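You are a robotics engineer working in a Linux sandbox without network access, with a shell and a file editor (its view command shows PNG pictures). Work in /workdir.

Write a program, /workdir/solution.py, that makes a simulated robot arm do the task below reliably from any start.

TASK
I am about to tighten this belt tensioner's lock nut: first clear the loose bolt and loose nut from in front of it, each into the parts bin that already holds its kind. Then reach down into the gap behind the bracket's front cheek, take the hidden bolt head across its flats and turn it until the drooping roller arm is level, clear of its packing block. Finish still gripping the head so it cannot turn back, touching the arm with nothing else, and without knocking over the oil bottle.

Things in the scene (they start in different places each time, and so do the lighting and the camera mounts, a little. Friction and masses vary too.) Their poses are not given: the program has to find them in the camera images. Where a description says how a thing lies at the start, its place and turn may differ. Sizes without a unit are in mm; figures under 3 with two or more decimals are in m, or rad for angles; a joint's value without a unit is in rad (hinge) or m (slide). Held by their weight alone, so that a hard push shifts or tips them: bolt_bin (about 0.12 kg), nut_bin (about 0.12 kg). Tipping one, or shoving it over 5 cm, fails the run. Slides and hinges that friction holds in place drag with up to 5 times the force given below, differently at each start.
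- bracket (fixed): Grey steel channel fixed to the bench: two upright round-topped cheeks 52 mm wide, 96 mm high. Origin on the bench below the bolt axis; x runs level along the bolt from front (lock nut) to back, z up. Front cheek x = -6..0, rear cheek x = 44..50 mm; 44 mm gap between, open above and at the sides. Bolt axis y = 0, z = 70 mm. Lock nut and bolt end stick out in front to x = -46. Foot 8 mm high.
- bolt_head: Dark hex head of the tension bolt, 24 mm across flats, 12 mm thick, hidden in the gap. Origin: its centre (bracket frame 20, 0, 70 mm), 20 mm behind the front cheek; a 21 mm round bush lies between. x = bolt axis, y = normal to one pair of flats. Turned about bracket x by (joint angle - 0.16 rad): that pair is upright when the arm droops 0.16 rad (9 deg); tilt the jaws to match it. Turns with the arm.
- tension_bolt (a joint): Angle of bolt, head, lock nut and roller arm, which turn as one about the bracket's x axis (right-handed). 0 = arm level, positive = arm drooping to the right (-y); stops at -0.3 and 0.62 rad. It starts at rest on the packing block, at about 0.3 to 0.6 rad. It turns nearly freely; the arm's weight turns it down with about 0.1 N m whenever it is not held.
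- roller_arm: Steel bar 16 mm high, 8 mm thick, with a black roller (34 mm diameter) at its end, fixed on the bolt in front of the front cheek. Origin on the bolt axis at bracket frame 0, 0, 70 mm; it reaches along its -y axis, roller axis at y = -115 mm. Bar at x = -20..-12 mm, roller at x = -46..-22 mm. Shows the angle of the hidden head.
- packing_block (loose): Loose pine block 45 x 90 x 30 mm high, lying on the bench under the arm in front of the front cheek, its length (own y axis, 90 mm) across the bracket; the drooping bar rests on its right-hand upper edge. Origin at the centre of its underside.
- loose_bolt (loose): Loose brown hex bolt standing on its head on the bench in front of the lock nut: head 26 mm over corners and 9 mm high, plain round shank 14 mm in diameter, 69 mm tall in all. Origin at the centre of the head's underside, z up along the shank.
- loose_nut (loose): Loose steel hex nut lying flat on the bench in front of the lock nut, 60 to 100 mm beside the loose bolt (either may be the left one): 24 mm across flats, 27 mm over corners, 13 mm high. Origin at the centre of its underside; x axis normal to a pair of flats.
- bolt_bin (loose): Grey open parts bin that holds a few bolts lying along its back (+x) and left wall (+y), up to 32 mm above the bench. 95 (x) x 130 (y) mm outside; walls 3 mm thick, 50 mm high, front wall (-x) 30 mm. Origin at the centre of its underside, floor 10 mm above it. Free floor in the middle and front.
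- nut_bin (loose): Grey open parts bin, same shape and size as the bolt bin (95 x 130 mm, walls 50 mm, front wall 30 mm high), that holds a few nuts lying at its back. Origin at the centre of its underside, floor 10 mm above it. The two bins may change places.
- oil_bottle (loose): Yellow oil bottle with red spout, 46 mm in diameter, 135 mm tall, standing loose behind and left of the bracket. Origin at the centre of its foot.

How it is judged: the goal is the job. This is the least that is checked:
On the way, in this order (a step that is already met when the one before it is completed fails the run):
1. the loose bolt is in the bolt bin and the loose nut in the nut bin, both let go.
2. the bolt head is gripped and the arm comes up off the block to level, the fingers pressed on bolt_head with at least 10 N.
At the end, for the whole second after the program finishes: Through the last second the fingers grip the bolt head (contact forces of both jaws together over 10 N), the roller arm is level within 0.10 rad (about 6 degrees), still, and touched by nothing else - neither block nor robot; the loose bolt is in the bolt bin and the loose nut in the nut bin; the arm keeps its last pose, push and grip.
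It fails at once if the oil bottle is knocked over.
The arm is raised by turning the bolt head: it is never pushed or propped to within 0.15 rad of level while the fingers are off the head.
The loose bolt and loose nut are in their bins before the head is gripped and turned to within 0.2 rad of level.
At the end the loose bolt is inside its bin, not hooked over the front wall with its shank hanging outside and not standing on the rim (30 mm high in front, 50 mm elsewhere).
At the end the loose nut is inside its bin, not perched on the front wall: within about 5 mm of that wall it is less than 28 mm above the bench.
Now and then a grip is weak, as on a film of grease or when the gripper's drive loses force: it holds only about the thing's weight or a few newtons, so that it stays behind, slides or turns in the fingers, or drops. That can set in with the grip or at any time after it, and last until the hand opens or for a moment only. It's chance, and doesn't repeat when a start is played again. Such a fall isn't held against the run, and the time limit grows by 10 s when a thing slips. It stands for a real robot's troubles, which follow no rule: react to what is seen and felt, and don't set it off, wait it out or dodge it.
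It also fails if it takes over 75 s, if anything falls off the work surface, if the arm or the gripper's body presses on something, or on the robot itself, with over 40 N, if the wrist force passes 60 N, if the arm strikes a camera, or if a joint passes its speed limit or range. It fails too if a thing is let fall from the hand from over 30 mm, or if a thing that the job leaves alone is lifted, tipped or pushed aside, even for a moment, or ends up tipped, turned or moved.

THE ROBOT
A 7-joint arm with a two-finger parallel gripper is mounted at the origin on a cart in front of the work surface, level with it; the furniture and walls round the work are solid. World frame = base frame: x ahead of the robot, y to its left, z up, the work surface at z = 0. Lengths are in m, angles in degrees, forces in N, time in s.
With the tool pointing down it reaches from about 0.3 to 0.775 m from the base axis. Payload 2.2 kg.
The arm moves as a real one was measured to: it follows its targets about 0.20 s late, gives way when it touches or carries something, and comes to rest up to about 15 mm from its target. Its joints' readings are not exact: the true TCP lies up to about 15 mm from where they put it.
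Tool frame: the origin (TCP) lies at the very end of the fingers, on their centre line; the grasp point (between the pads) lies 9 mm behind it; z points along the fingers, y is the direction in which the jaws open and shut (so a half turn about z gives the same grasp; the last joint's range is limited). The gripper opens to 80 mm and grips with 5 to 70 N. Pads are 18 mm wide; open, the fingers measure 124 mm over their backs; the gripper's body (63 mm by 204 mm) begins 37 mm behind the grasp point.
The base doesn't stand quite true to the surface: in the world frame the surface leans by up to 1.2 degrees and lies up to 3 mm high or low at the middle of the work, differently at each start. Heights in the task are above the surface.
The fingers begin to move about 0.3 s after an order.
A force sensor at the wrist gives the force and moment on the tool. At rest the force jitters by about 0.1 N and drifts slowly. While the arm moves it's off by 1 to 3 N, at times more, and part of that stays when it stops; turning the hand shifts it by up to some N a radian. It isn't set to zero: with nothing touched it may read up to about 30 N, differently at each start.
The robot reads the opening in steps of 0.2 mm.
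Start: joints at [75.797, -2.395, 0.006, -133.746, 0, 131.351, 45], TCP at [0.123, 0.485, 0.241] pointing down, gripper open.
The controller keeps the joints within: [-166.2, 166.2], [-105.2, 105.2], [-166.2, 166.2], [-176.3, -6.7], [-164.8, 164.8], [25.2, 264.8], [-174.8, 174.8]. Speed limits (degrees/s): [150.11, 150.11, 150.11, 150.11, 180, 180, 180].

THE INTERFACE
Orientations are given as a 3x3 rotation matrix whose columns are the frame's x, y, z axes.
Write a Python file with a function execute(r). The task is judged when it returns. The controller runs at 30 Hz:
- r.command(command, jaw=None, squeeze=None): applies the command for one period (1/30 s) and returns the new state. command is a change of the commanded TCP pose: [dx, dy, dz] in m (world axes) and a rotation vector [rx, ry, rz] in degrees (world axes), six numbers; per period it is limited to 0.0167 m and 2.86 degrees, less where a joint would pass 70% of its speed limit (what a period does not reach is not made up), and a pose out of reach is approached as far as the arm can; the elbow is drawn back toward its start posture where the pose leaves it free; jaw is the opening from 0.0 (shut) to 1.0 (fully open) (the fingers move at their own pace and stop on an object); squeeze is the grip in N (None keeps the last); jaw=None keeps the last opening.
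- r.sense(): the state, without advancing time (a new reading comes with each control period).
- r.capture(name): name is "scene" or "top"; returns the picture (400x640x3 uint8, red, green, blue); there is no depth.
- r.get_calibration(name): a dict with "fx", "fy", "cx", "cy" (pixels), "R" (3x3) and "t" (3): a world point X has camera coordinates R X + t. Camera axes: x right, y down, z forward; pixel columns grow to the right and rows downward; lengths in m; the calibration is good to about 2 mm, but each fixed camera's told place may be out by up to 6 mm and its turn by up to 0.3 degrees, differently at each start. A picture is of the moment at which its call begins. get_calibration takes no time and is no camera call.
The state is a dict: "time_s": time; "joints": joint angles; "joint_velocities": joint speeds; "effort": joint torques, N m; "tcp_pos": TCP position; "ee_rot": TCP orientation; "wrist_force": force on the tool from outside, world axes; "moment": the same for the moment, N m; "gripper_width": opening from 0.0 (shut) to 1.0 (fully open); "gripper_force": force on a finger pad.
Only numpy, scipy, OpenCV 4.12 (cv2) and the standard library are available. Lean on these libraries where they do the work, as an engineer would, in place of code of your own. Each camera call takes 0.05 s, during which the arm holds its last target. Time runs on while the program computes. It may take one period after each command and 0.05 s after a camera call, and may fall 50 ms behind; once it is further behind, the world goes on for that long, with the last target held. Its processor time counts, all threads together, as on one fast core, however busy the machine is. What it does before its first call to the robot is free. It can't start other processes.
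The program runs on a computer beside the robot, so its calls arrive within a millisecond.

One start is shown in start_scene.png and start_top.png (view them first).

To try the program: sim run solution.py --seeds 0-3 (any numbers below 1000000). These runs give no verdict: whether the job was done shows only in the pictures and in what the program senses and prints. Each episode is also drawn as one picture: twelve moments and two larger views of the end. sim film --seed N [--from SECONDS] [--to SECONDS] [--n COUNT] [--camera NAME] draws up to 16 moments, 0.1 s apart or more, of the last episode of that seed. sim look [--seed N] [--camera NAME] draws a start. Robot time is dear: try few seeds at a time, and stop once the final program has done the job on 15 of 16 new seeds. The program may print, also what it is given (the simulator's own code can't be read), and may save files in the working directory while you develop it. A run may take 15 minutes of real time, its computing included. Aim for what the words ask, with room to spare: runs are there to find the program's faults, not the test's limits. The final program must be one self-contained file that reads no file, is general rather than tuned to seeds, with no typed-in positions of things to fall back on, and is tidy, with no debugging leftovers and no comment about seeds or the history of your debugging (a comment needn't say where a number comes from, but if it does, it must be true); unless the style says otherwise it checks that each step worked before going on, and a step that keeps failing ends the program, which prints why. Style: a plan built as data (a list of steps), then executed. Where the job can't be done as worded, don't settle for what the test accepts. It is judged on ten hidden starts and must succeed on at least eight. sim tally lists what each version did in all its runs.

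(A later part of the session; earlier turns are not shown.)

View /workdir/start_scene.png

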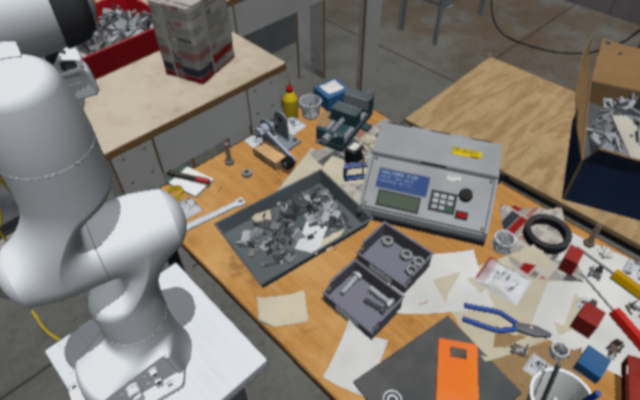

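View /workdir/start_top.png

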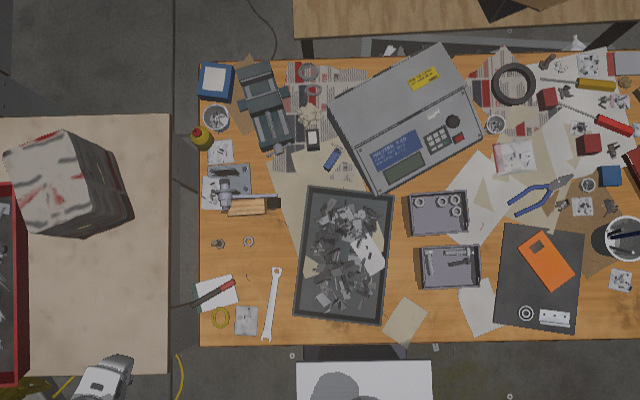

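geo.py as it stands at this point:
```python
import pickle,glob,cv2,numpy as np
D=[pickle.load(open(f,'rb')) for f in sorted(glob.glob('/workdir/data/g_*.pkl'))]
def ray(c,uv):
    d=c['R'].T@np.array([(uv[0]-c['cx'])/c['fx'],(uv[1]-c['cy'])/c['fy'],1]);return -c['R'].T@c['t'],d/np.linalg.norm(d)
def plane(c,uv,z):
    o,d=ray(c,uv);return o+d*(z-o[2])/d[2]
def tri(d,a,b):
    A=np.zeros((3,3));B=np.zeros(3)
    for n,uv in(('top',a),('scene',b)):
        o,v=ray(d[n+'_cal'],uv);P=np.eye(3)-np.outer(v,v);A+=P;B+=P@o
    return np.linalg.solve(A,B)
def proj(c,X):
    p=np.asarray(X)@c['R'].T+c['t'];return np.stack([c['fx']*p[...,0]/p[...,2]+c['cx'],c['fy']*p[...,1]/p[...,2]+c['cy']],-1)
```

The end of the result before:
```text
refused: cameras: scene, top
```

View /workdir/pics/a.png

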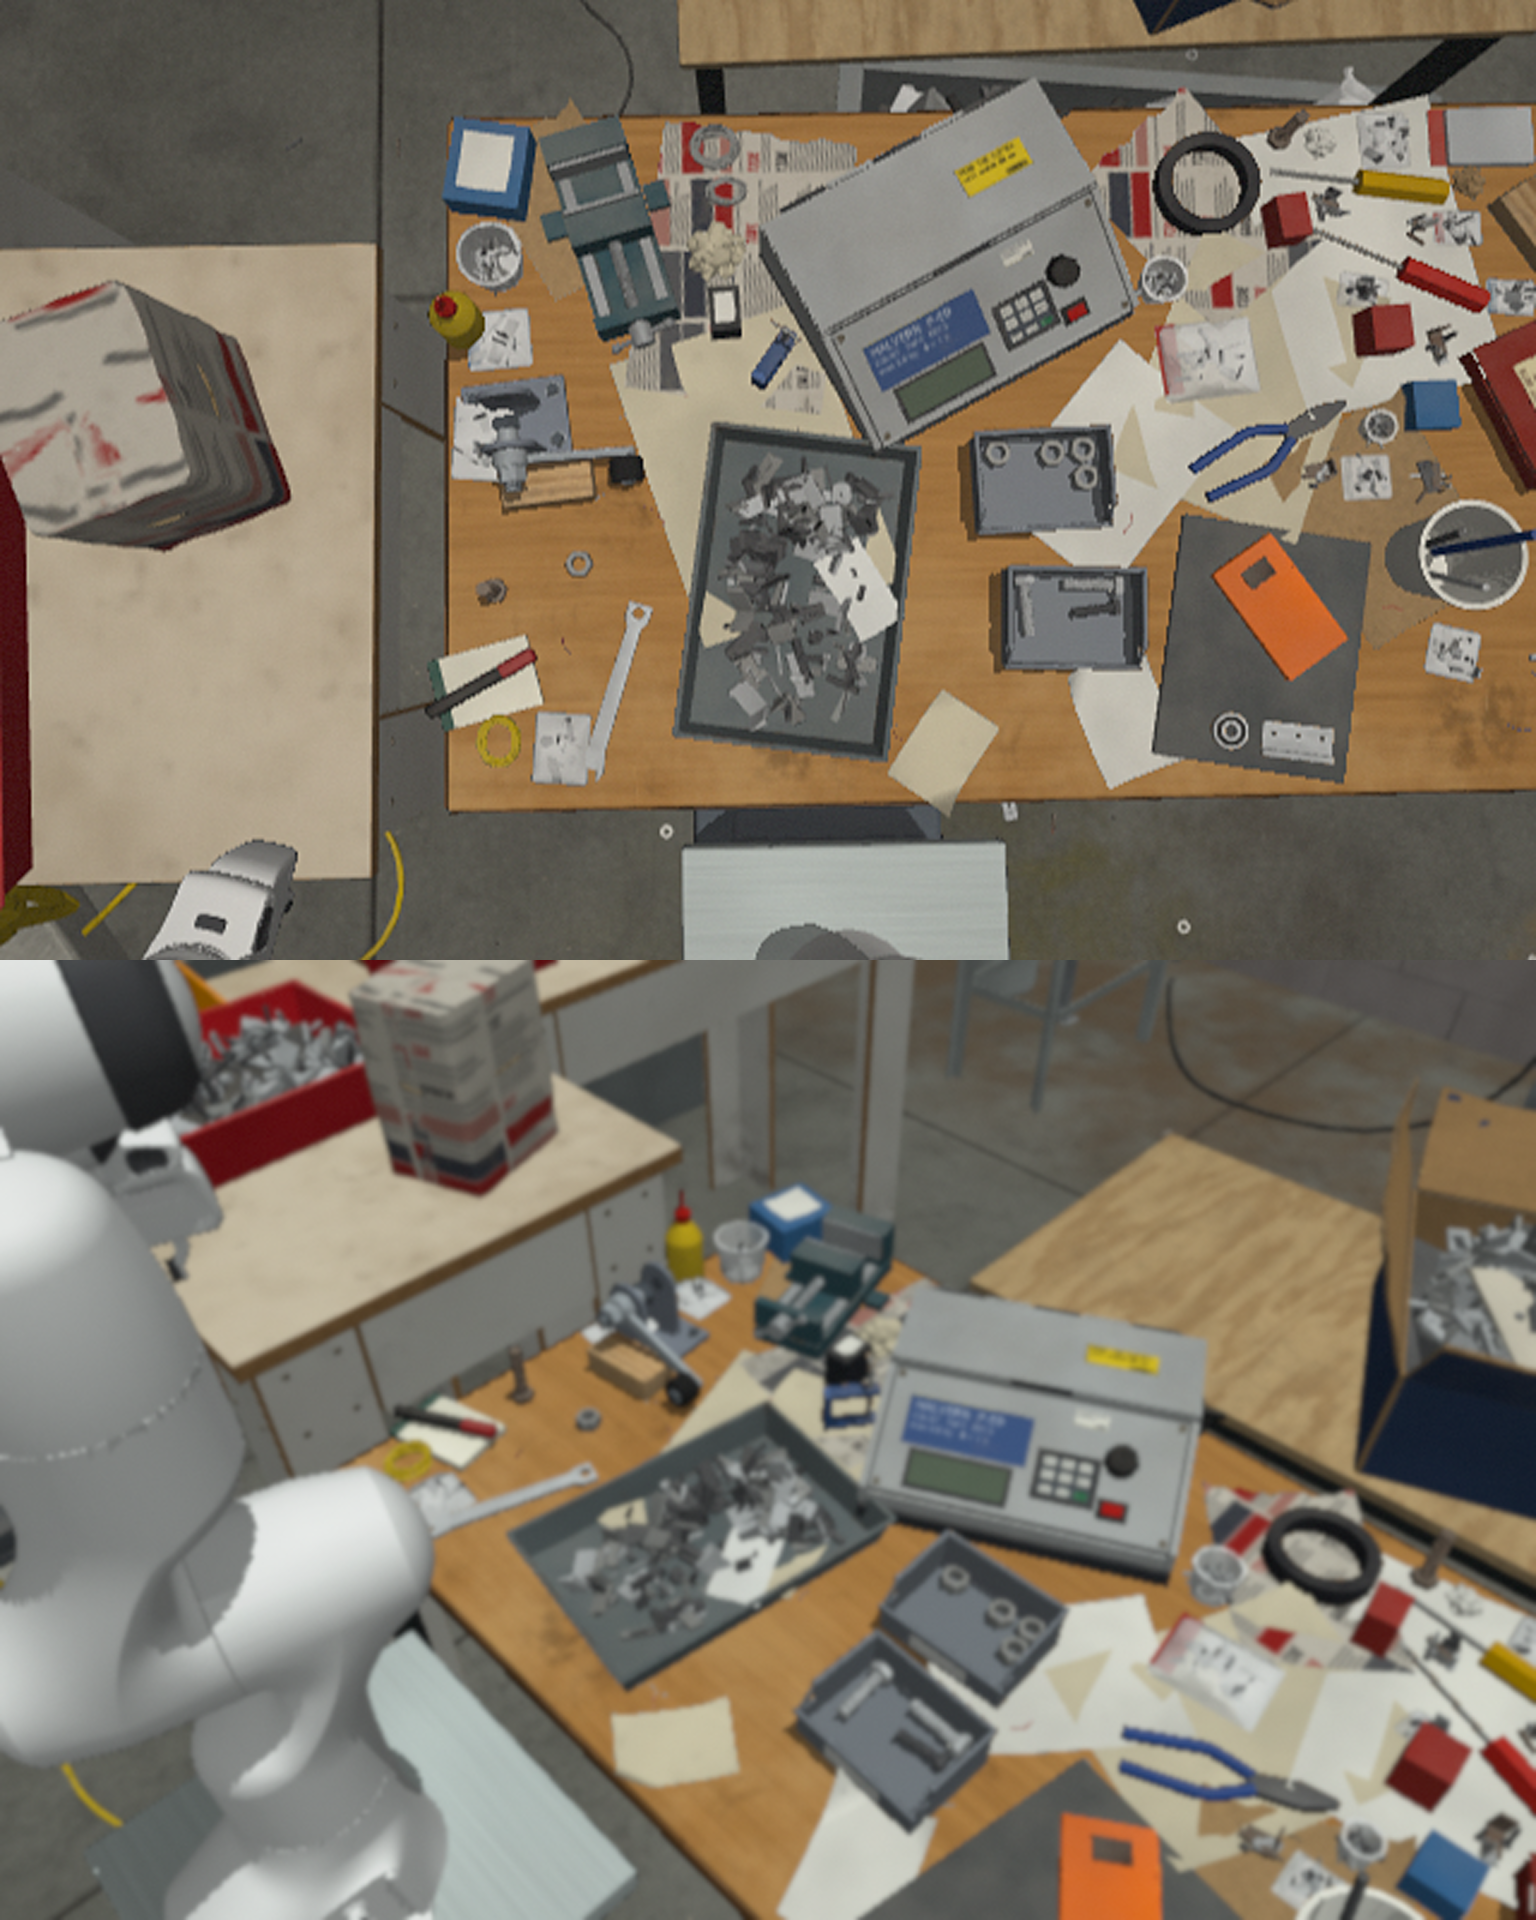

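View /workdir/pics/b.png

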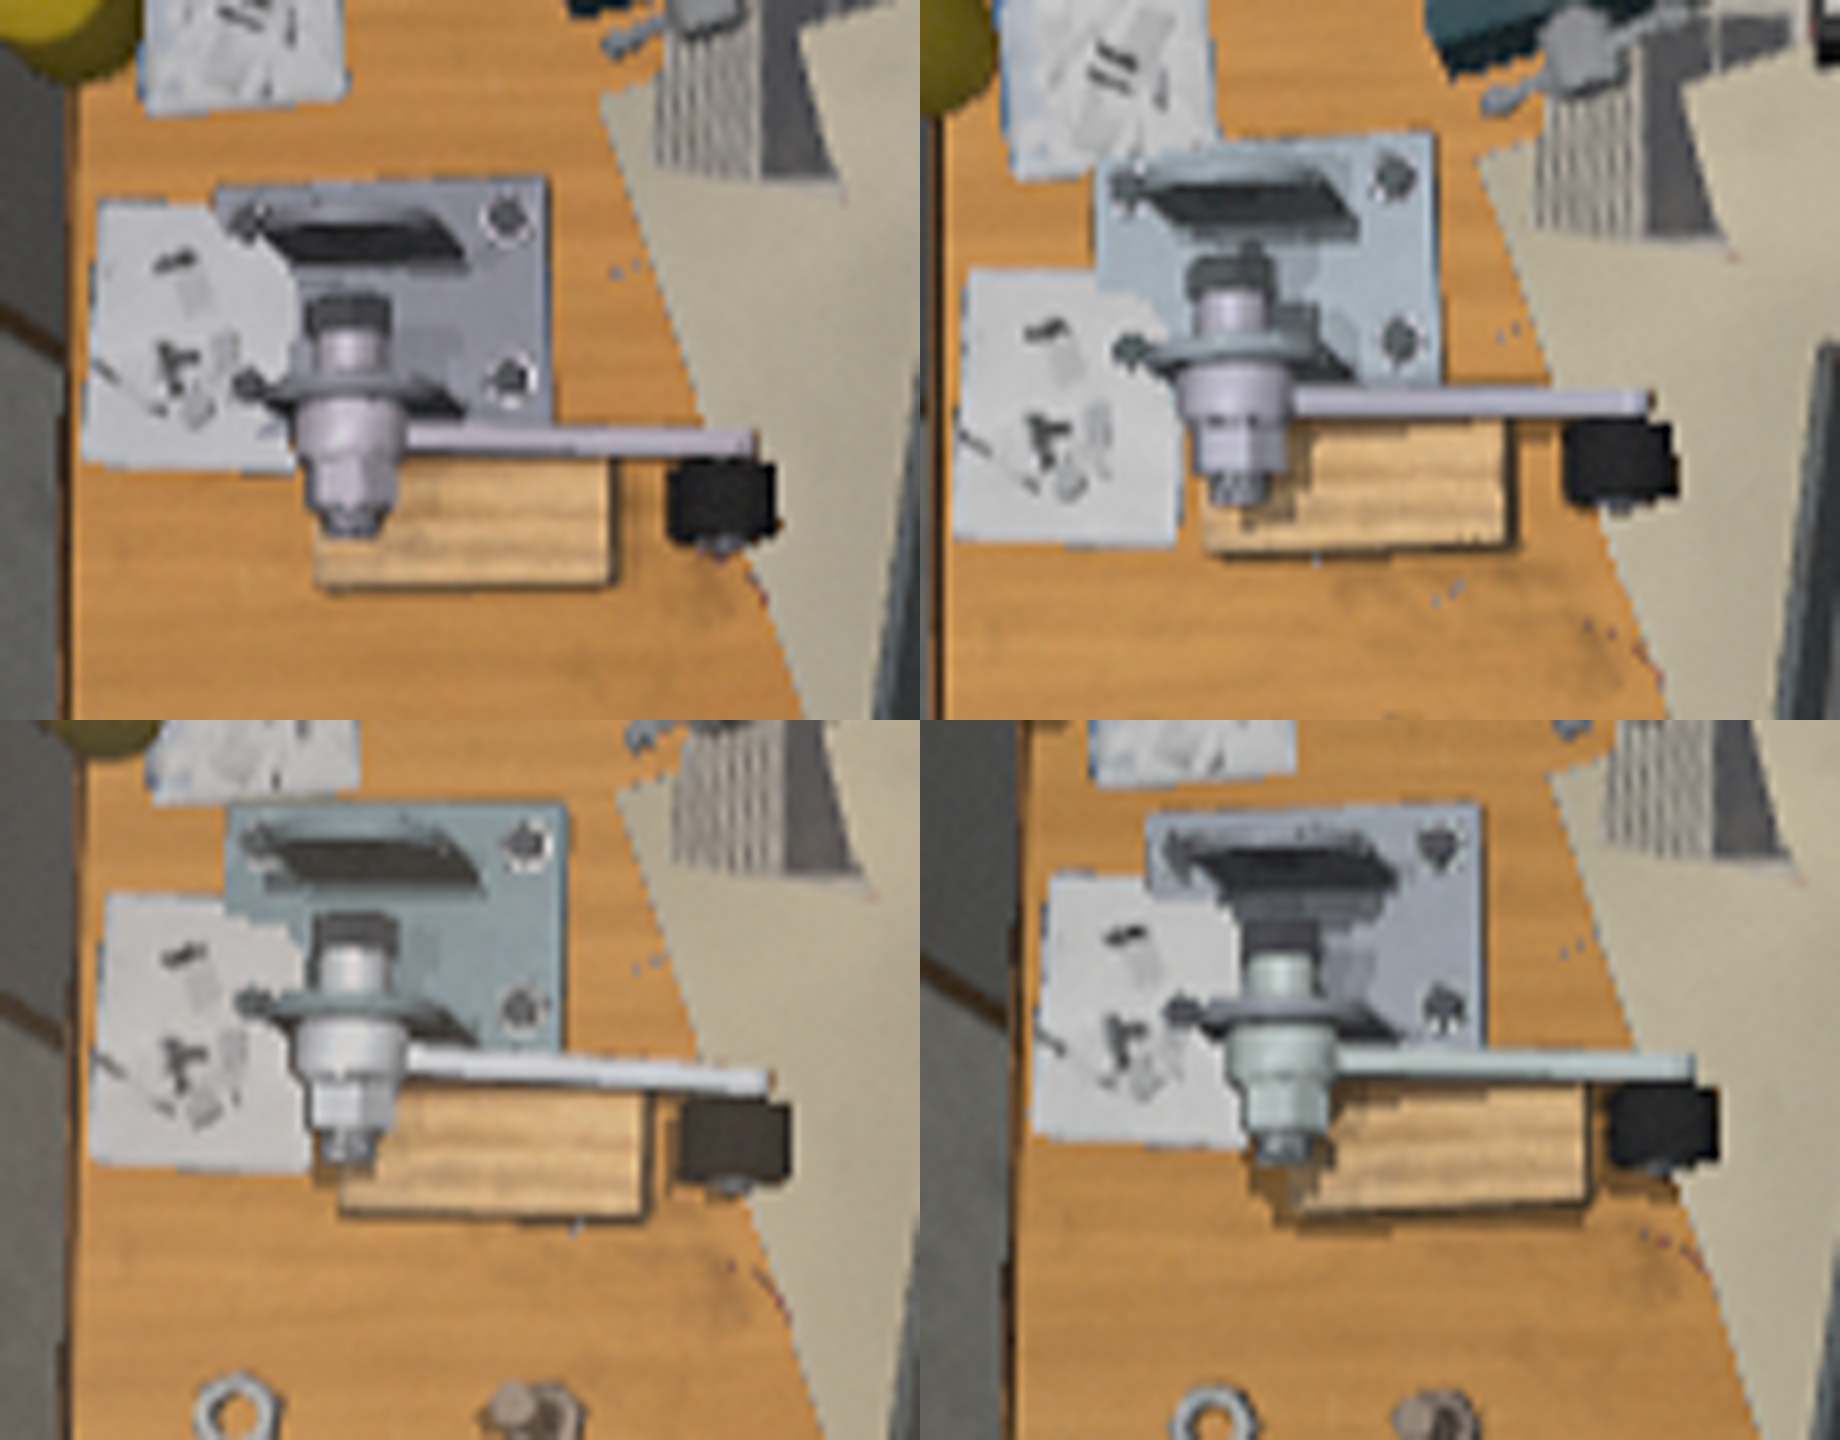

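```bash
cd /workdir; python3 -c "
from geo import *
d=D[0]
def T(a,b): return tri(d,(np.array(a)+.5)/2.4-.5,(np.array(b)-[0,960]+.5)/2.4-.5).round(3)
print('side table far',T((377,243),(682,1148)),'near',T((372,877),(236,1366)))
print('box foot',T((290,495),(482,1192)))
print('tray corners',T((712,424),(765,1403)),T((920,449),(892,1518)),T((887,760),(626,1685)),T((675,735),(508,1532)))
print('scale',T((882,447),(866,1500)),T((825,335),(893,1368)),T((1035,80),(1205,1342)),T((762,230),(912,1290)))
print('nut',T((579,563),(587,1415)),'bolt top',T((483,590),(516,1350)),'roller',T((625,470),(683,1390)),'oil',T((445,307),(683,1215)))
print('bin',T((975,431),(948,1533)),T((1110,426),(1067,1610)),T((1004,567),(878,1633)))
"
cat > lib0.py <<'E'
import numpy as np, pickle, time
from scipy.spatial.transform import Rotation as Rot
DOWN=np.diag([1.,-1,-1])
class Arm:
    def __init__(s,r):
        s.r=r; s.s=r.sense(); s.p=s.s['tcp_pos'].copy(); s.R=s.s['ee_rot'].copy(); s.log=[]; s.shots=[]
    def step(s,p=None,R=None,**k):
        p=s.p if p is None else p; R=s.R if R is None else R
        s.s=s.r.command(np.r_[p-s.p,Rot.from_matrix(R@s.R.T).as_rotvec(degrees=True)],**k); s.p=p.copy(); s.R=R.copy()
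        s.log.append(dict(s.s,cp=s.p,cR=s.R))
    def move(s,p,R=None,v=.25,w=50):
        p=np.array(p,float);R=s.R if R is None else R; p0=s.p;R0=s.R; rv=Rot.from_matrix(R@R0.T).as_rotvec()
        n=int(30*max(np.linalg.norm(p-p0)/v,np.degrees(np.linalg.norm(rv))/w,.2)*1.5)+1
        for i in range(1,n+1):
            u=i/n;u=u*u*(3-2*u); s.step(p0+u*(p-p0),Rot.from_rotvec(u*rv).as_matrix()@R0)
    def wait(s,t,**k):
        for i in range(int(t*30)): s.step(**k)
    def shot(s,tag):
        s.shots.append(dict(tag=tag,state=s.s,top=s.r.capture('top'),scene=s.r.capture('scene'),top_cal=s.r.get_calibration('top'),scene_cal=s.r.get_calibration('scene')))
        e=Rot.from_matrix(s.s['ee_rot']@s.R.T).as_rotvec(degrees=True)
        print(tag,round(s.s['time_s'],2),((s.s['tcp_pos']-s.p)*1e3).round(1),e.round(2),s.s['wrist_force'].round(1),s.s['joints'].round(0))
E
cat > ex1.py <<'E'
import sys; sys.path.insert(0,'/workdir')
exec(open('/workdir/lib0.py').read())
def execute(r):
    a=Arm(r); a.shot('start')
    a.move([.36,.27,.22],DOWN); a.move([.39,.27,.11]); a.wait(1); a.shot('hover')
    a.wait(1.5,jaw=0.); a.shot('closed')
    a.wait(1.5,jaw=1.)
    a.move([.42,.27,.15],Rot.from_euler('y',-35,degrees=True).as_matrix()@DOWN); a.wait(1); a.shot('tilt')
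    a.wait(1.5,jaw=0.); a.shot('tiltclosed')
    a.move([.53,.29,.15],Rot.from_euler('x',15,degrees=True).as_matrix()@DOWN); a.wait(1,jaw=.55); a.shot('bracket')
    a.move([.40,.27,.17],DOWN);a.move([.36,-.2,.15],DOWN); a.wait(1,jaw=1.); a.shot('bin')
    a.wait(1.5,jaw=0.); a.shot('binclosed')
    for k in range(8):
        a.move(a.p+[.002,0,0]); a.wait(.3)
    for k in range(8):
        a.move(a.p+[0,0,-.002]); a.wait(.3)
    pickle.dump((a.log,a.shots),open('/workdir/data/ex1_%d.pkl'%time.time_ns(),'wb'))
E
```

```text
side table far [0.722 0.425 0.142] near [0.16  0.424 0.156]
box foot [0.492 0.498 0.156]
tray corners [0.564 0.126 0.03 ] [ 0.535 -0.077  0.035] [ 0.237 -0.038  0.034] [0.264 0.166 0.04 ]
scale [ 0.538 -0.041  0.029] [0.637 0.016 0.102] [ 0.875 -0.188  0.111] [0.735 0.074 0.113]
nut [0.43  0.261 0.014] bolt top [0.407 0.343 0.07 ] roller [0.522 0.213 0.02 ] oil [0.672 0.373 0.096]
bin [ 0.551 -0.131  0.044] [ 0.552 -0.262  0.048] [ 0.42  -0.157  0.043]
```

```bash
cd /workdir; time sim run ex1.py --seeds 0; cat > v1.py <<'E'
from geo import *
import sys
log,shots=pickle.load(open(sorted(glob.glob('data/ex1_*'))[-1],'rb'))
rows=[]
for s in shots[1:]:
    t=[]
    for n in('top','scene'):
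        u=proj(s[n+'_cal'],s['state']['tcp_pos']); im=cv2.getRectSubPix(s[n],(130,130),(float(round(u[0])),float(round(u[1])-(20 if n=='scene' else -20))))
        im=cv2.resize(im[...,::-1],None,fx=3.7,fy=3.7,interpolation=cv2.INTER_CUBIC)
        cv2.circle(im,(int(65*3.7),int((65+(20 if n=='scene' else -20))*3.7)),3,(0,0,255),-1);cv2.putText(im,s['tag'],(5,20),0,.7,(0,255,0),2); t.append(im)
    rows.append(np.hstack(t))
rows.append(rows[0]*0)
cv2.imwrite('pics/a.png',np.vstack([np.hstack(rows[i:i+2]) for i in range(0,8,2)]))
for l in log[::6]:
    print(round(l['time_s'],2),(l['cp']*1e3).round(0),((l['tcp_pos']-l['cp'])*1e3).round(1),l['wrist_force'].round(1),round(l['gripper_width']*80,1),round(l['gripper_force'],1))
E
python3 v1.py
```

View /workdir/pics/a.png

```text
seed 0: ran (31.1 s)
  peaks (forces smoothed over 0.04 s; joint_speed as a share of its limit): {'wrist_N': 1.31, 'joint_speed': 0.7}
  printed:
    start 0.0 [0. 0. 0.] [0. 0. 0.] [  7.7  14.8 -24.8] [  76.   -2.    0. -134.   -0.  131.   45.]
    hover 4.1 [-4.1 -3.7 -1.5] [-0.79  0.28 -0.49] [  8.1  13.8 -25. ] [  42.    9.   -7. -143.    1.  152.   79.]
    closed 5.7 [-4.6 -2.9 -1.7] [-0.43  0.56 -0.6 ] [  8.   13.9 -25.1] [  39.    9.   -4. -143.    1.  152.   79.]
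    tilt 9.37 [-5.6 -1.  -9.3] [-0.18  3.85  0.35] [  8.4  13.8 -24.4] [  47.    6.  -17. -145.  -83.  167.  154.]
    tiltclosed 10.97 [-5.5 -0.8 -9.6] [-0.16  3.92  0.35] [  8.2  13.8 -24.1] [  41.    6.  -11. -145.  -83.  166.  154.]
    bracket 13.23 [-22.1  -6.3  -4.8] [-3.11 -3.77 -0.82] [  8.7  13.8 -24.8] [  10.   18.   18. -128.    8.  153.   66.]
    bin 17.97 [-24.1   1.3  -2.2] [-2.67 -2.54  0.25] [  8.1  13.6 -25.1] [ -12.  -10.  -20. -160.  -10.  154.   21.]
    binclosed 19.57 [-24.    0.9  -2.1] [-2.76 -2.47  0.25] [  8.4  13.5 -24.9] [ -20.   -9.  -12. -160.   -7.  155.   19.]
seed 0 drawn, picture: /workdir/pics/film_21_0.png
1 run
0.13 [123. 484. 241.] [-0.1  0.1  0. ] [  7.5  14.6 -24.7] 80.0 0.0
0.33 [129. 478. 240.] [-6.5  5.9  0.5] [  7.1  14.9 -24.6] 80.0 0.0
0.53 [145. 464. 239.] [-14.5  15.1  -0.9] [  6.9  15.8 -26. ] 80.0 0.0
0.73 [167. 444. 237.] [-19.   22.4  -3.1] [  6.6  14.7 -25.2] 80.0 0.0
0.93 [193. 420. 235.] [-22.1  26.8  -2.8] [  7.4  14.6 -26.3] 80.0 0.0
1.13 [223. 393. 232.] [-24.4  29.   -1.9] [  8.5  15.7 -25.2] 80.0 0.0
1.33 [254. 365. 229.] [-25.2  29.1  -1.5] [  6.6  15.  -25.3] 80.0 0.0
1.53 [284. 338. 227.] [-24.6  27.4  -1.2] [  7.2  15.3 -25.4] 80.0 0.0
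1.73 [312. 314. 224.] [-22.6  24.2  -1.1] [  9.4  15.2 -25. ] 80.0 0.0
1.93 [335. 293. 222.] [-19.4  19.6  -0.7] [  9.7  14.3 -24.5] 80.0 0.0
2.13 [351. 278. 221.] [-15.3  13.3   0.7] [  8.2  14.1 -24.5] 80.0 0.0
2.33 [359. 271. 220.] [-9.9  5.4  1.6] [  9.   14.8 -25. ] 80.0 0.0
2.53 [363. 270. 210.] [-6.8 -1.7 11.3] [  7.4  13.5 -24.5] 80.0 0.0
2.73 [374. 270. 169.] [-12.3  -2.7  42.5] [  8.8  14.5 -24.9] 80.0 0.0
2.93 [386. 270. 126.] [-14.9  -3.7  49.7] [  9.   14.8 -24.1] 80.0 0.0
3.13 [390. 270. 110.] [-12.4  -6.3  20.1] [  8.2  13.6 -25.9] 80.0 0.0
3.33 [390. 270. 110.] [-7.4 -7.  -1.9] [  8.6  13.6 -26. ] 80.0 0.0
3.53 [390. 270. 110.] [-4.6 -4.6 -1.9] [  8.5  14.4 -25.2] 80.0 0.0
3.73 [390. 270. 110.] [-3.9 -3.8 -1.3] [  8.3  14.  -25.3] 80.0 0.0
3.93 [390. 270. 110.] [-4.  -3.7 -1.4] [  8.1  13.9 -25.5] 80.0 0.0
4.23 [390. 270. 110.] [-4.2 -3.6 -1.5] [  8.3  13.9 -25.1] 80.0 0.0
4.43 [390. 270. 110.] [-4.2 -3.5 -1.6] [  8.1  14.1 -25.1] 80.0 0.0
4.63 [390. 270. 110.] [-4.3 -3.4 -1.6] [  8.4  14.1 -25.1] 70.8 0.0
4.83 [390. 270. 110.] [-4.4 -3.3 -1.6] [  8.2  13.8 -25. ] 51.2 0.0
5.03 [390. 270. 110.] [-4.4 -3.2 -1.7] [  8.2  13.9 -25.2] 31.3 0.0
5.23 [390. 270. 110.] [-4.5 -3.1 -1.7] [  8.2  13.7 -24.8] 11.5 0.0
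5.43 [390. 270. 110.] [-4.5 -3.  -1.7] [  8.2  13.9 -25.2] 0.4 0.0
5.63 [390. 270. 110.] [-4.6 -2.9 -1.7] [  8.1  13.8 -25. ] 0.4 0.0
5.93 [390. 270. 110.] [-4.6 -2.9 -1.8] [  8.4  14.  -25.2] 0.4 0.0
6.13 [390. 270. 110.] [-4.6 -2.8 -1.8] [  8.2  13.8 -25.1] 1.6 0.0
6.33 [390. 270. 110.] [-4.7 -2.7 -1.8] [  8.4  13.8 -25.1] 19.3 0.0
6.53 [390. 270. 110.] [-4.7 -2.7 -1.8] [  8.3  13.7 -24.9] 39.3 0.0
6.73 [390. 270. 110.] [-4.7 -2.6 -1.8] [  8.5  13.8 -24.9] 59.0 0.0
6.93 [390. 270. 110.] [-4.8 -2.6 -1.8] [  8.4  14.  -25. ] 77.8 0.0
7.13 [390. 270. 110.] [-4.8 -2.5 -1.8] [  8.1  14.  -25.1] 80.0 0.0
7.33 [390. 270. 110.] [-4.9 -2.5 -1.9] [  8.3  14.1 -25.2] 80.0 0.0
7.53 [394. 270. 115.] [-6.8 -1.8 -6. ] [  8.6  14.2 -25.2] 80.0 0.0
7.73 [401. 270. 124.] [ -2.2   0.5 -11.7] [  8.3  15.1 -24.8] 80.0 0.0
7.93 [409. 270. 136.] [  1.5  -1.4 -16.2] [  8.6  15.4 -24.2] 80.0 0.0
8.13 [416. 270. 145.] [ -2.1  -1.4 -16.6] [  8.4  13.9 -24.5] 80.0 0.0
8.33 [420. 270. 150.] [ -8.   -3.1 -14.5] [  8.1  12.5 -23.8] 80.0 0.0
8.53 [420. 270. 150.] [ -7.5  -1.9 -10.3] [  8.3  14.3 -24.7] 80.0 0.0
8.73 [420. 270. 150.] [-5.8 -1.4 -9. ] [  8.7  13.9 -24.2] 80.0 0.0
8.93 [420. 270. 150.] [-5.7 -0.9 -8.9] [  7.9  13.9 -24.5] 80.0 0.0
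9.13 [420. 270. 150.] [-5.7 -0.9 -9.1] [  8.1  13.8 -24.3] 80.0 0.0
9.33 [420. 270. 150.] [-5.6 -1.  -9.2] [  8.2  13.9 -24.3] 80.0 0.0
9.63 [420. 270. 150.] [-5.5 -1.  -9.4] [  8.3  13.8 -24.4] 80.0 0.0
9.83 [420. 270. 150.] [-5.5 -0.8 -9.5] [  8.2  13.5 -24.2] 76.7 0.0
10.03 [420. 270. 150.] [-5.5 -0.8 -9.6] [  8.3  13.7 -24.4] 57.8 0.0
10.23 [420. 270. 150.] [-5.5 -0.8 -9.7] [  8.2  13.6 -24.2] 37.9 0.0
10.43 [420. 270. 150.] [-5.5 -0.8 -9.7] [  8.3  13.5 -24.3] 18.1 0.0
10.63 [420. 270. 150.] [-5.5 -0.8 -9.6] [  8.3  13.6 -24. ] 1.2 0.0
10.83 [420. 270. 150.] [-5.5 -0.8 -9.6] [  8.2  13.6 -24.1] 0.4 0.0
11.13 [421. 270. 150.] [-6.5 -1.  -9.6] [  8.3  13.4 -24.3] 0.4 0.0
11.33 [435. 273. 150.] [-17.8  -4.   -8.5] [  7.   13.5 -25.1] 0.4 0.0
11.53 [459. 277. 150.] [-31.1  -6.4  -2.8] [  7.8  13.5 -24.4] 0.4 0.0
11.73 [487. 282. 150.] [-41.6  -9.6   0.2] [  9.5  12.8 -24. ] 0.4 0.0
11.93 [512. 287. 150.] [-48.5 -11.6  -0.1] [  9.5  13.  -24.6] 0.4 0.0
12.13 [528. 290. 150.] [-41.7 -15.2   0. ] [  8.9  13.5 -25.3] 0.4 0.0
12.33 [530. 290. 150.] [-26.1 -13.4  -0.4] [  9.4  14.3 -23.9] 0.4 0.0
12.53 [530. 290. 150.] [-21.2  -9.9  -3.6] [  8.7  14.8 -24.6] 0.4 0.0
12.73 [530. 290. 150.] [-21.7  -8.2  -4.4] [  8.3  13.8 -24.7] 16.0 0.0
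12.93 [530. 290. 150.] [-22.3  -6.5  -4.3] [  8.5  13.9 -24.8] 35.8 0.0
13.13 [530. 290. 150.] [-22.2  -6.3  -4.7] [  8.6  13.8 -24.4] 43.8 0.0
13.43 [524. 289. 151.] [-16.4  -5.3  -5.9] [  8.2  13.9 -24.5] 44.0 0.0
13.63 [489. 284. 156.] [ 15.2   1.3 -13.2] [  9.1  13.5 -25.4] 44.0 0.0
13.83 [441. 276. 164.] [ 34.9   9.5 -21.8] [  8.1  12.7 -25.2] 44.0 0.0
14.03 [406. 271. 169.] [ 23.2  14.5 -19.8] [  7.1  14.8 -24.3] 44.0 0.0
14.23 [400. 268. 170.] [ -8.2  11.9 -10.8] [  6.6  14.4 -24.9] 44.0 0.0
14.43 [399. 255. 169.] [-16.   15.6  -6.1] [  8.1  14.3 -25.5] 44.0 0.0
14.63 [397. 231. 168.] [-13.9  22.9  -7.2] [  8.6  13.8 -25.4] 44.0 0.0
14.83 [394. 198. 167.] [-13.   31.7  -8. ] [  7.6  14.4 -25.5] 44.0 0.0
15.03 [390. 158. 165.] [-11.8  38.9  -7.5] [  8.1  13.7 -24.8] 44.0 0.0
15.23 [387. 112. 163.] [-10.5  42.6  -7. ] [  9.1  14.6 -25.6] 44.0 0.0
15.43 [382.  64. 161.] [-9.9 43.9 -6.5] [  9.   13.7 -25.2] 44.0 0.0
15.63 [378.  14. 159.] [-10.3  43.6  -5.7] [  9.1  13.5 -24.8] 44.0 0.0
15.83 [374. -35. 157.] [-11.3  42.   -4.8] [  9.3  14.5 -24.7] 44.0 0.0
16.03 [370. -81. 155.] [-12.8  39.2  -3.8] [  9.5  13.5 -24.4] 44.0 0.0
16.23 [ 367. -122.  153.] [-15.5  35.9  -2.6] [  8.6  13.4 -25.6] 44.0 0.0
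16.43 [ 364. -156.  152.] [-20.5  33.1  -1.2] [  7.2  12.1 -24.7] 44.0 0.0
16.63 [ 362. -182.  151.] [-22.8  26.6   0.2] [  8.5  14.1 -25. ] 44.0 0.0
16.83 [ 360. -197.  150.] [-23.9  16.7   0. ] [  8.6  14.  -24.6] 44.0 0.0
17.03 [ 360. -200.  150.] [-24.5   5.2  -1.2] [  8.2  13.5 -23.8] 44.0 0.0
17.23 [ 360. -200.  150.] [-24.8   0.8  -2.2] [  8.3  13.6 -24.7] 44.0 0.0
17.43 [ 360. -200.  150.] [-24.3   1.5  -2.4] [  8.4  13.6 -25.2] 56.4 0.0
17.63 [ 360. -200.  150.] [-24.1   1.5  -2.3] [  8.3  13.7 -25.3] 76.1 0.0
17.83 [ 360. -200.  150.] [-24.1   1.3  -2.2] [  8.   13.8 -25.2] 80.0 0.0
18.13 [ 360. -200.  150.] [-24.1   1.2  -2.2] [  8.2  13.8 -24.9] 80.0 0.0
18.33 [ 360. -200.  150.] [-24.1   1.1  -2.2] [  8.4  13.5 -25.1] 80.0 0.0
18.53 [ 360. -200.  150.] [-24.1   1.1  -2.2] [  8.3  13.6 -25. ] 67.7 0.0
18.73 [ 360. -200.  150.] [-24.1   1.1  -2.1] [  8.4  13.9 -24.9] 47.9 0.0
18.93 [ 360. -200.  150.] [-24.1   1.   -2.1] [  8.3  13.6 -25.2] 28.0 0.0
19.13 [ 360. -200.  150.] [-24.    0.9  -2.1] [  8.5  13.6 -25.1] 8.2 0.0
19.33 [ 360. -200.  150.] [-24.    0.9  -2.1] [  8.2  13.7 -25.4] 0.4 0.0
19.53 [ 360. -200.  150.] [-24.    0.9  -2.1] [  8.3  13.7 -25.2] 0.4 0.0
19.83 [ 361. -200.  150.] [-25.    0.8  -2.1] [  8.3  13.8 -25. ] 0.4 0.0
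20.03 [ 362. -200.  150.] [-25.5   1.2  -2.1] [  8.4  13.8 -24.9] 0.4 0.0
20.23 [ 362. -200.  150.] [-24.7   1.4  -2.2] [  8.4  13.9 -25. ] 0.4 0.0
20.43 [ 363. -200.  150.] [-25.4   1.2  -2.3] [  8.6  13.8 -24.9] 0.4 0.0
20.63 [ 364. -200.  150.] [-26.    1.2  -2.1] [  8.7  13.7 -25.2] 0.4 0.0
20.83 [ 364. -200.  150.] [-24.9   1.3  -2.1] [  8.4  13.9 -24.3] 0.4 0.0
21.03 [ 364. -200.  150.] [-25.1   1.2  -2.3] [  8.4  14.  -24.8] 0.4 0.0
21.23 [ 366. -200.  150.] [-26.2   1.1  -2.2] [  8.7  14.  -24.6] 0.4 0.0
21.43 [ 366. -200.  150.] [-25.    1.2  -2.1] [  8.4  14.2 -24.7] 0.4 0.0
21.63 [ 366. -200.  150.] [-24.9   1.1  -2.3] [  8.4  14.1 -25. ] 0.4 0.0
21.83 [ 368. -200.  150.] [-26.2   1.   -2.2] [  8.6  14.4 -24.7] 0.4 0.0
22.03 [ 368. -200.  150.] [-25.2   1.1  -2.1] [  8.3  14.3 -24.5] 0.4 0.0
22.23 [ 368. -200.  150.] [-24.8   1.   -2.2] [  8.   14.2 -24.7] 0.4 0.0
22.43 [ 370. -200.  150.] [-26.1   0.9  -2.3] [  8.4  14.4 -24.7] 0.4 0.0
22.63 [ 370. -200.  150.] [-25.4   1.   -2.1] [  8.2  13.8 -25. ] 0.4 0.0
22.83 [ 370. -200.  150.] [-24.8   1.   -2.2] [  8.6  14.2 -24.8] 0.4 0.0
23.03 [ 371. -200.  150.] [-26.    0.9  -2.3] [  8.2  14.  -24.9] 0.4 0.0
23.23 [ 372. -200.  150.] [-25.6   0.9  -2.1] [  8.2  14.1 -24.7] 0.4 0.0
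23.43 [ 372. -200.  150.] [-24.8   0.9  -2.2] [  8.3  14.1 -24.8] 0.4 0.0
23.63 [ 373. -200.  150.] [-25.7   0.8  -2.3] [  8.3  13.9 -24.9] 0.4 0.0
23.83 [ 374. -200.  150.] [-25.8   0.8  -2.2] [  8.6  13.9 -24.9] 0.4 0.0
24.03 [ 374. -200.  150.] [-24.8   0.8  -2.2] [  8.2  13.8 -25.3] 0.4 0.0
24.23 [ 375. -200.  150.] [-25.4   0.7  -2.3] [  8.4  13.9 -25.1] 0.4 0.0
24.43 [ 376. -200.  150.] [-26.    0.7  -2.2] [  8.5  13.5 -24.8] 0.4 0.0
24.63 [ 376. -200.  150.] [-24.9   0.7  -2.2] [  8.2  14.2 -25. ] 0.4 0.0
24.83 [ 376. -200.  150.] [-24.7   0.6  -1.9] [  8.   14.3 -24.7] 0.4 0.0
25.03 [ 376. -200.  148.] [-24.9   0.7  -0.8] [  8.4  14.1 -25. ] 0.4 0.0
25.23 [ 376. -200.  148.] [-25.1   0.8  -1.9] [  8.5  13.6 -25. ] 0.4 0.0
25.43 [ 376. -200.  148.] [-25.1   0.8  -2.1] [  8.4  14.1 -24.8] 0.4 0.0
25.63 [ 376. -200.  146.] [-25.    0.7  -0.6] [  8.3  13.8 -24.7] 0.4 0.0
25.83 [ 376. -200.  146.] [-24.9   0.7  -1.5] [  8.5  13.8 -24.4] 0.4 0.0
26.03 [ 376. -200.  146.] [-24.9   0.7  -2.2] [  8.5  13.8 -24.2] 0.4 0.0
26.23 [ 376. -200.  144.] [-24.9   0.7  -0.7] [  8.3  13.7 -24.4] 0.4 0.0
26.43 [ 376. -200.  144.] [-24.8   0.6  -1.3] [  8.3  13.5 -24.7] 0.4 0.0
26.63 [ 376. -200.  144.] [-24.8   0.7  -2.1] [  8.2  13.9 -24.9] 0.4 0.0
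26.83 [ 376. -200.  143.] [-24.8   0.6  -0.9] [  8.1  13.7 -24.6] 0.4 0.0
27.03 [ 376. -200.  142.] [-24.6   0.6  -1. ] [  8.3  13.6 -24.4] 0.4 0.0
27.23 [ 376. -200.  142.] [-24.7   0.6  -2. ] [  8.4  14.1 -25. ] 0.4 0.0
27.43 [ 376. -200.  141.] [-24.7   0.6  -1.1] [  8.7  14.  -24.8] 0.4 0.0
27.63 [ 376. -200.  140.] [-24.5   0.5  -0.7] [  8.4  14.2 -24.7] 0.4 0.0
27.83 [ 376. -200.  140.] [-24.6   0.6  -1.8] [  8.   14.1 -25. ] 0.4 0.0
28.03 [ 376. -200.  139.] [-24.6   0.6  -1.4] [  8.2  14.1 -24.5] 0.4 0.0
28.23 [ 376. -200.  138.] [-24.5   0.5  -0.5] [  8.1  13.9 -25. ] 0.4 0.0
28.43 [ 376. -200.  138.] [-24.5   0.5  -1.6] [  8.2  14.  -24.8] 0.4 0.0
28.63 [ 376. -200.  138.] [-24.5   0.5  -1.6] [  8.7  13.9 -24.8] 0.4 0.0
28.83 [ 376. -200.  136.] [-24.4   0.5  -0.3] [  8.5  13.9 -24.9] 0.4 0.0
29.03 [ 376. -200.  136.] [-24.4   0.5  -1.4] [  8.4  13.9 -24.7] 0.4 0.0
29.23 [ 376. -200.  136.] [-24.4   0.5  -1.8] [  8.4  13.8 -24.8] 0.4 0.0
29.43 [ 376. -200.  134.] [-24.3   0.5  -0.3] [  8.3  13.7 -24.4] 0.4 0.0
29.63 [ 376. -200.  134.] [-24.3   0.4  -1.2] [  8.2  13.9 -25.3] 0.4 0.0

real	1m44.885s
user	0m0.061s
sys	0m0.020s
```

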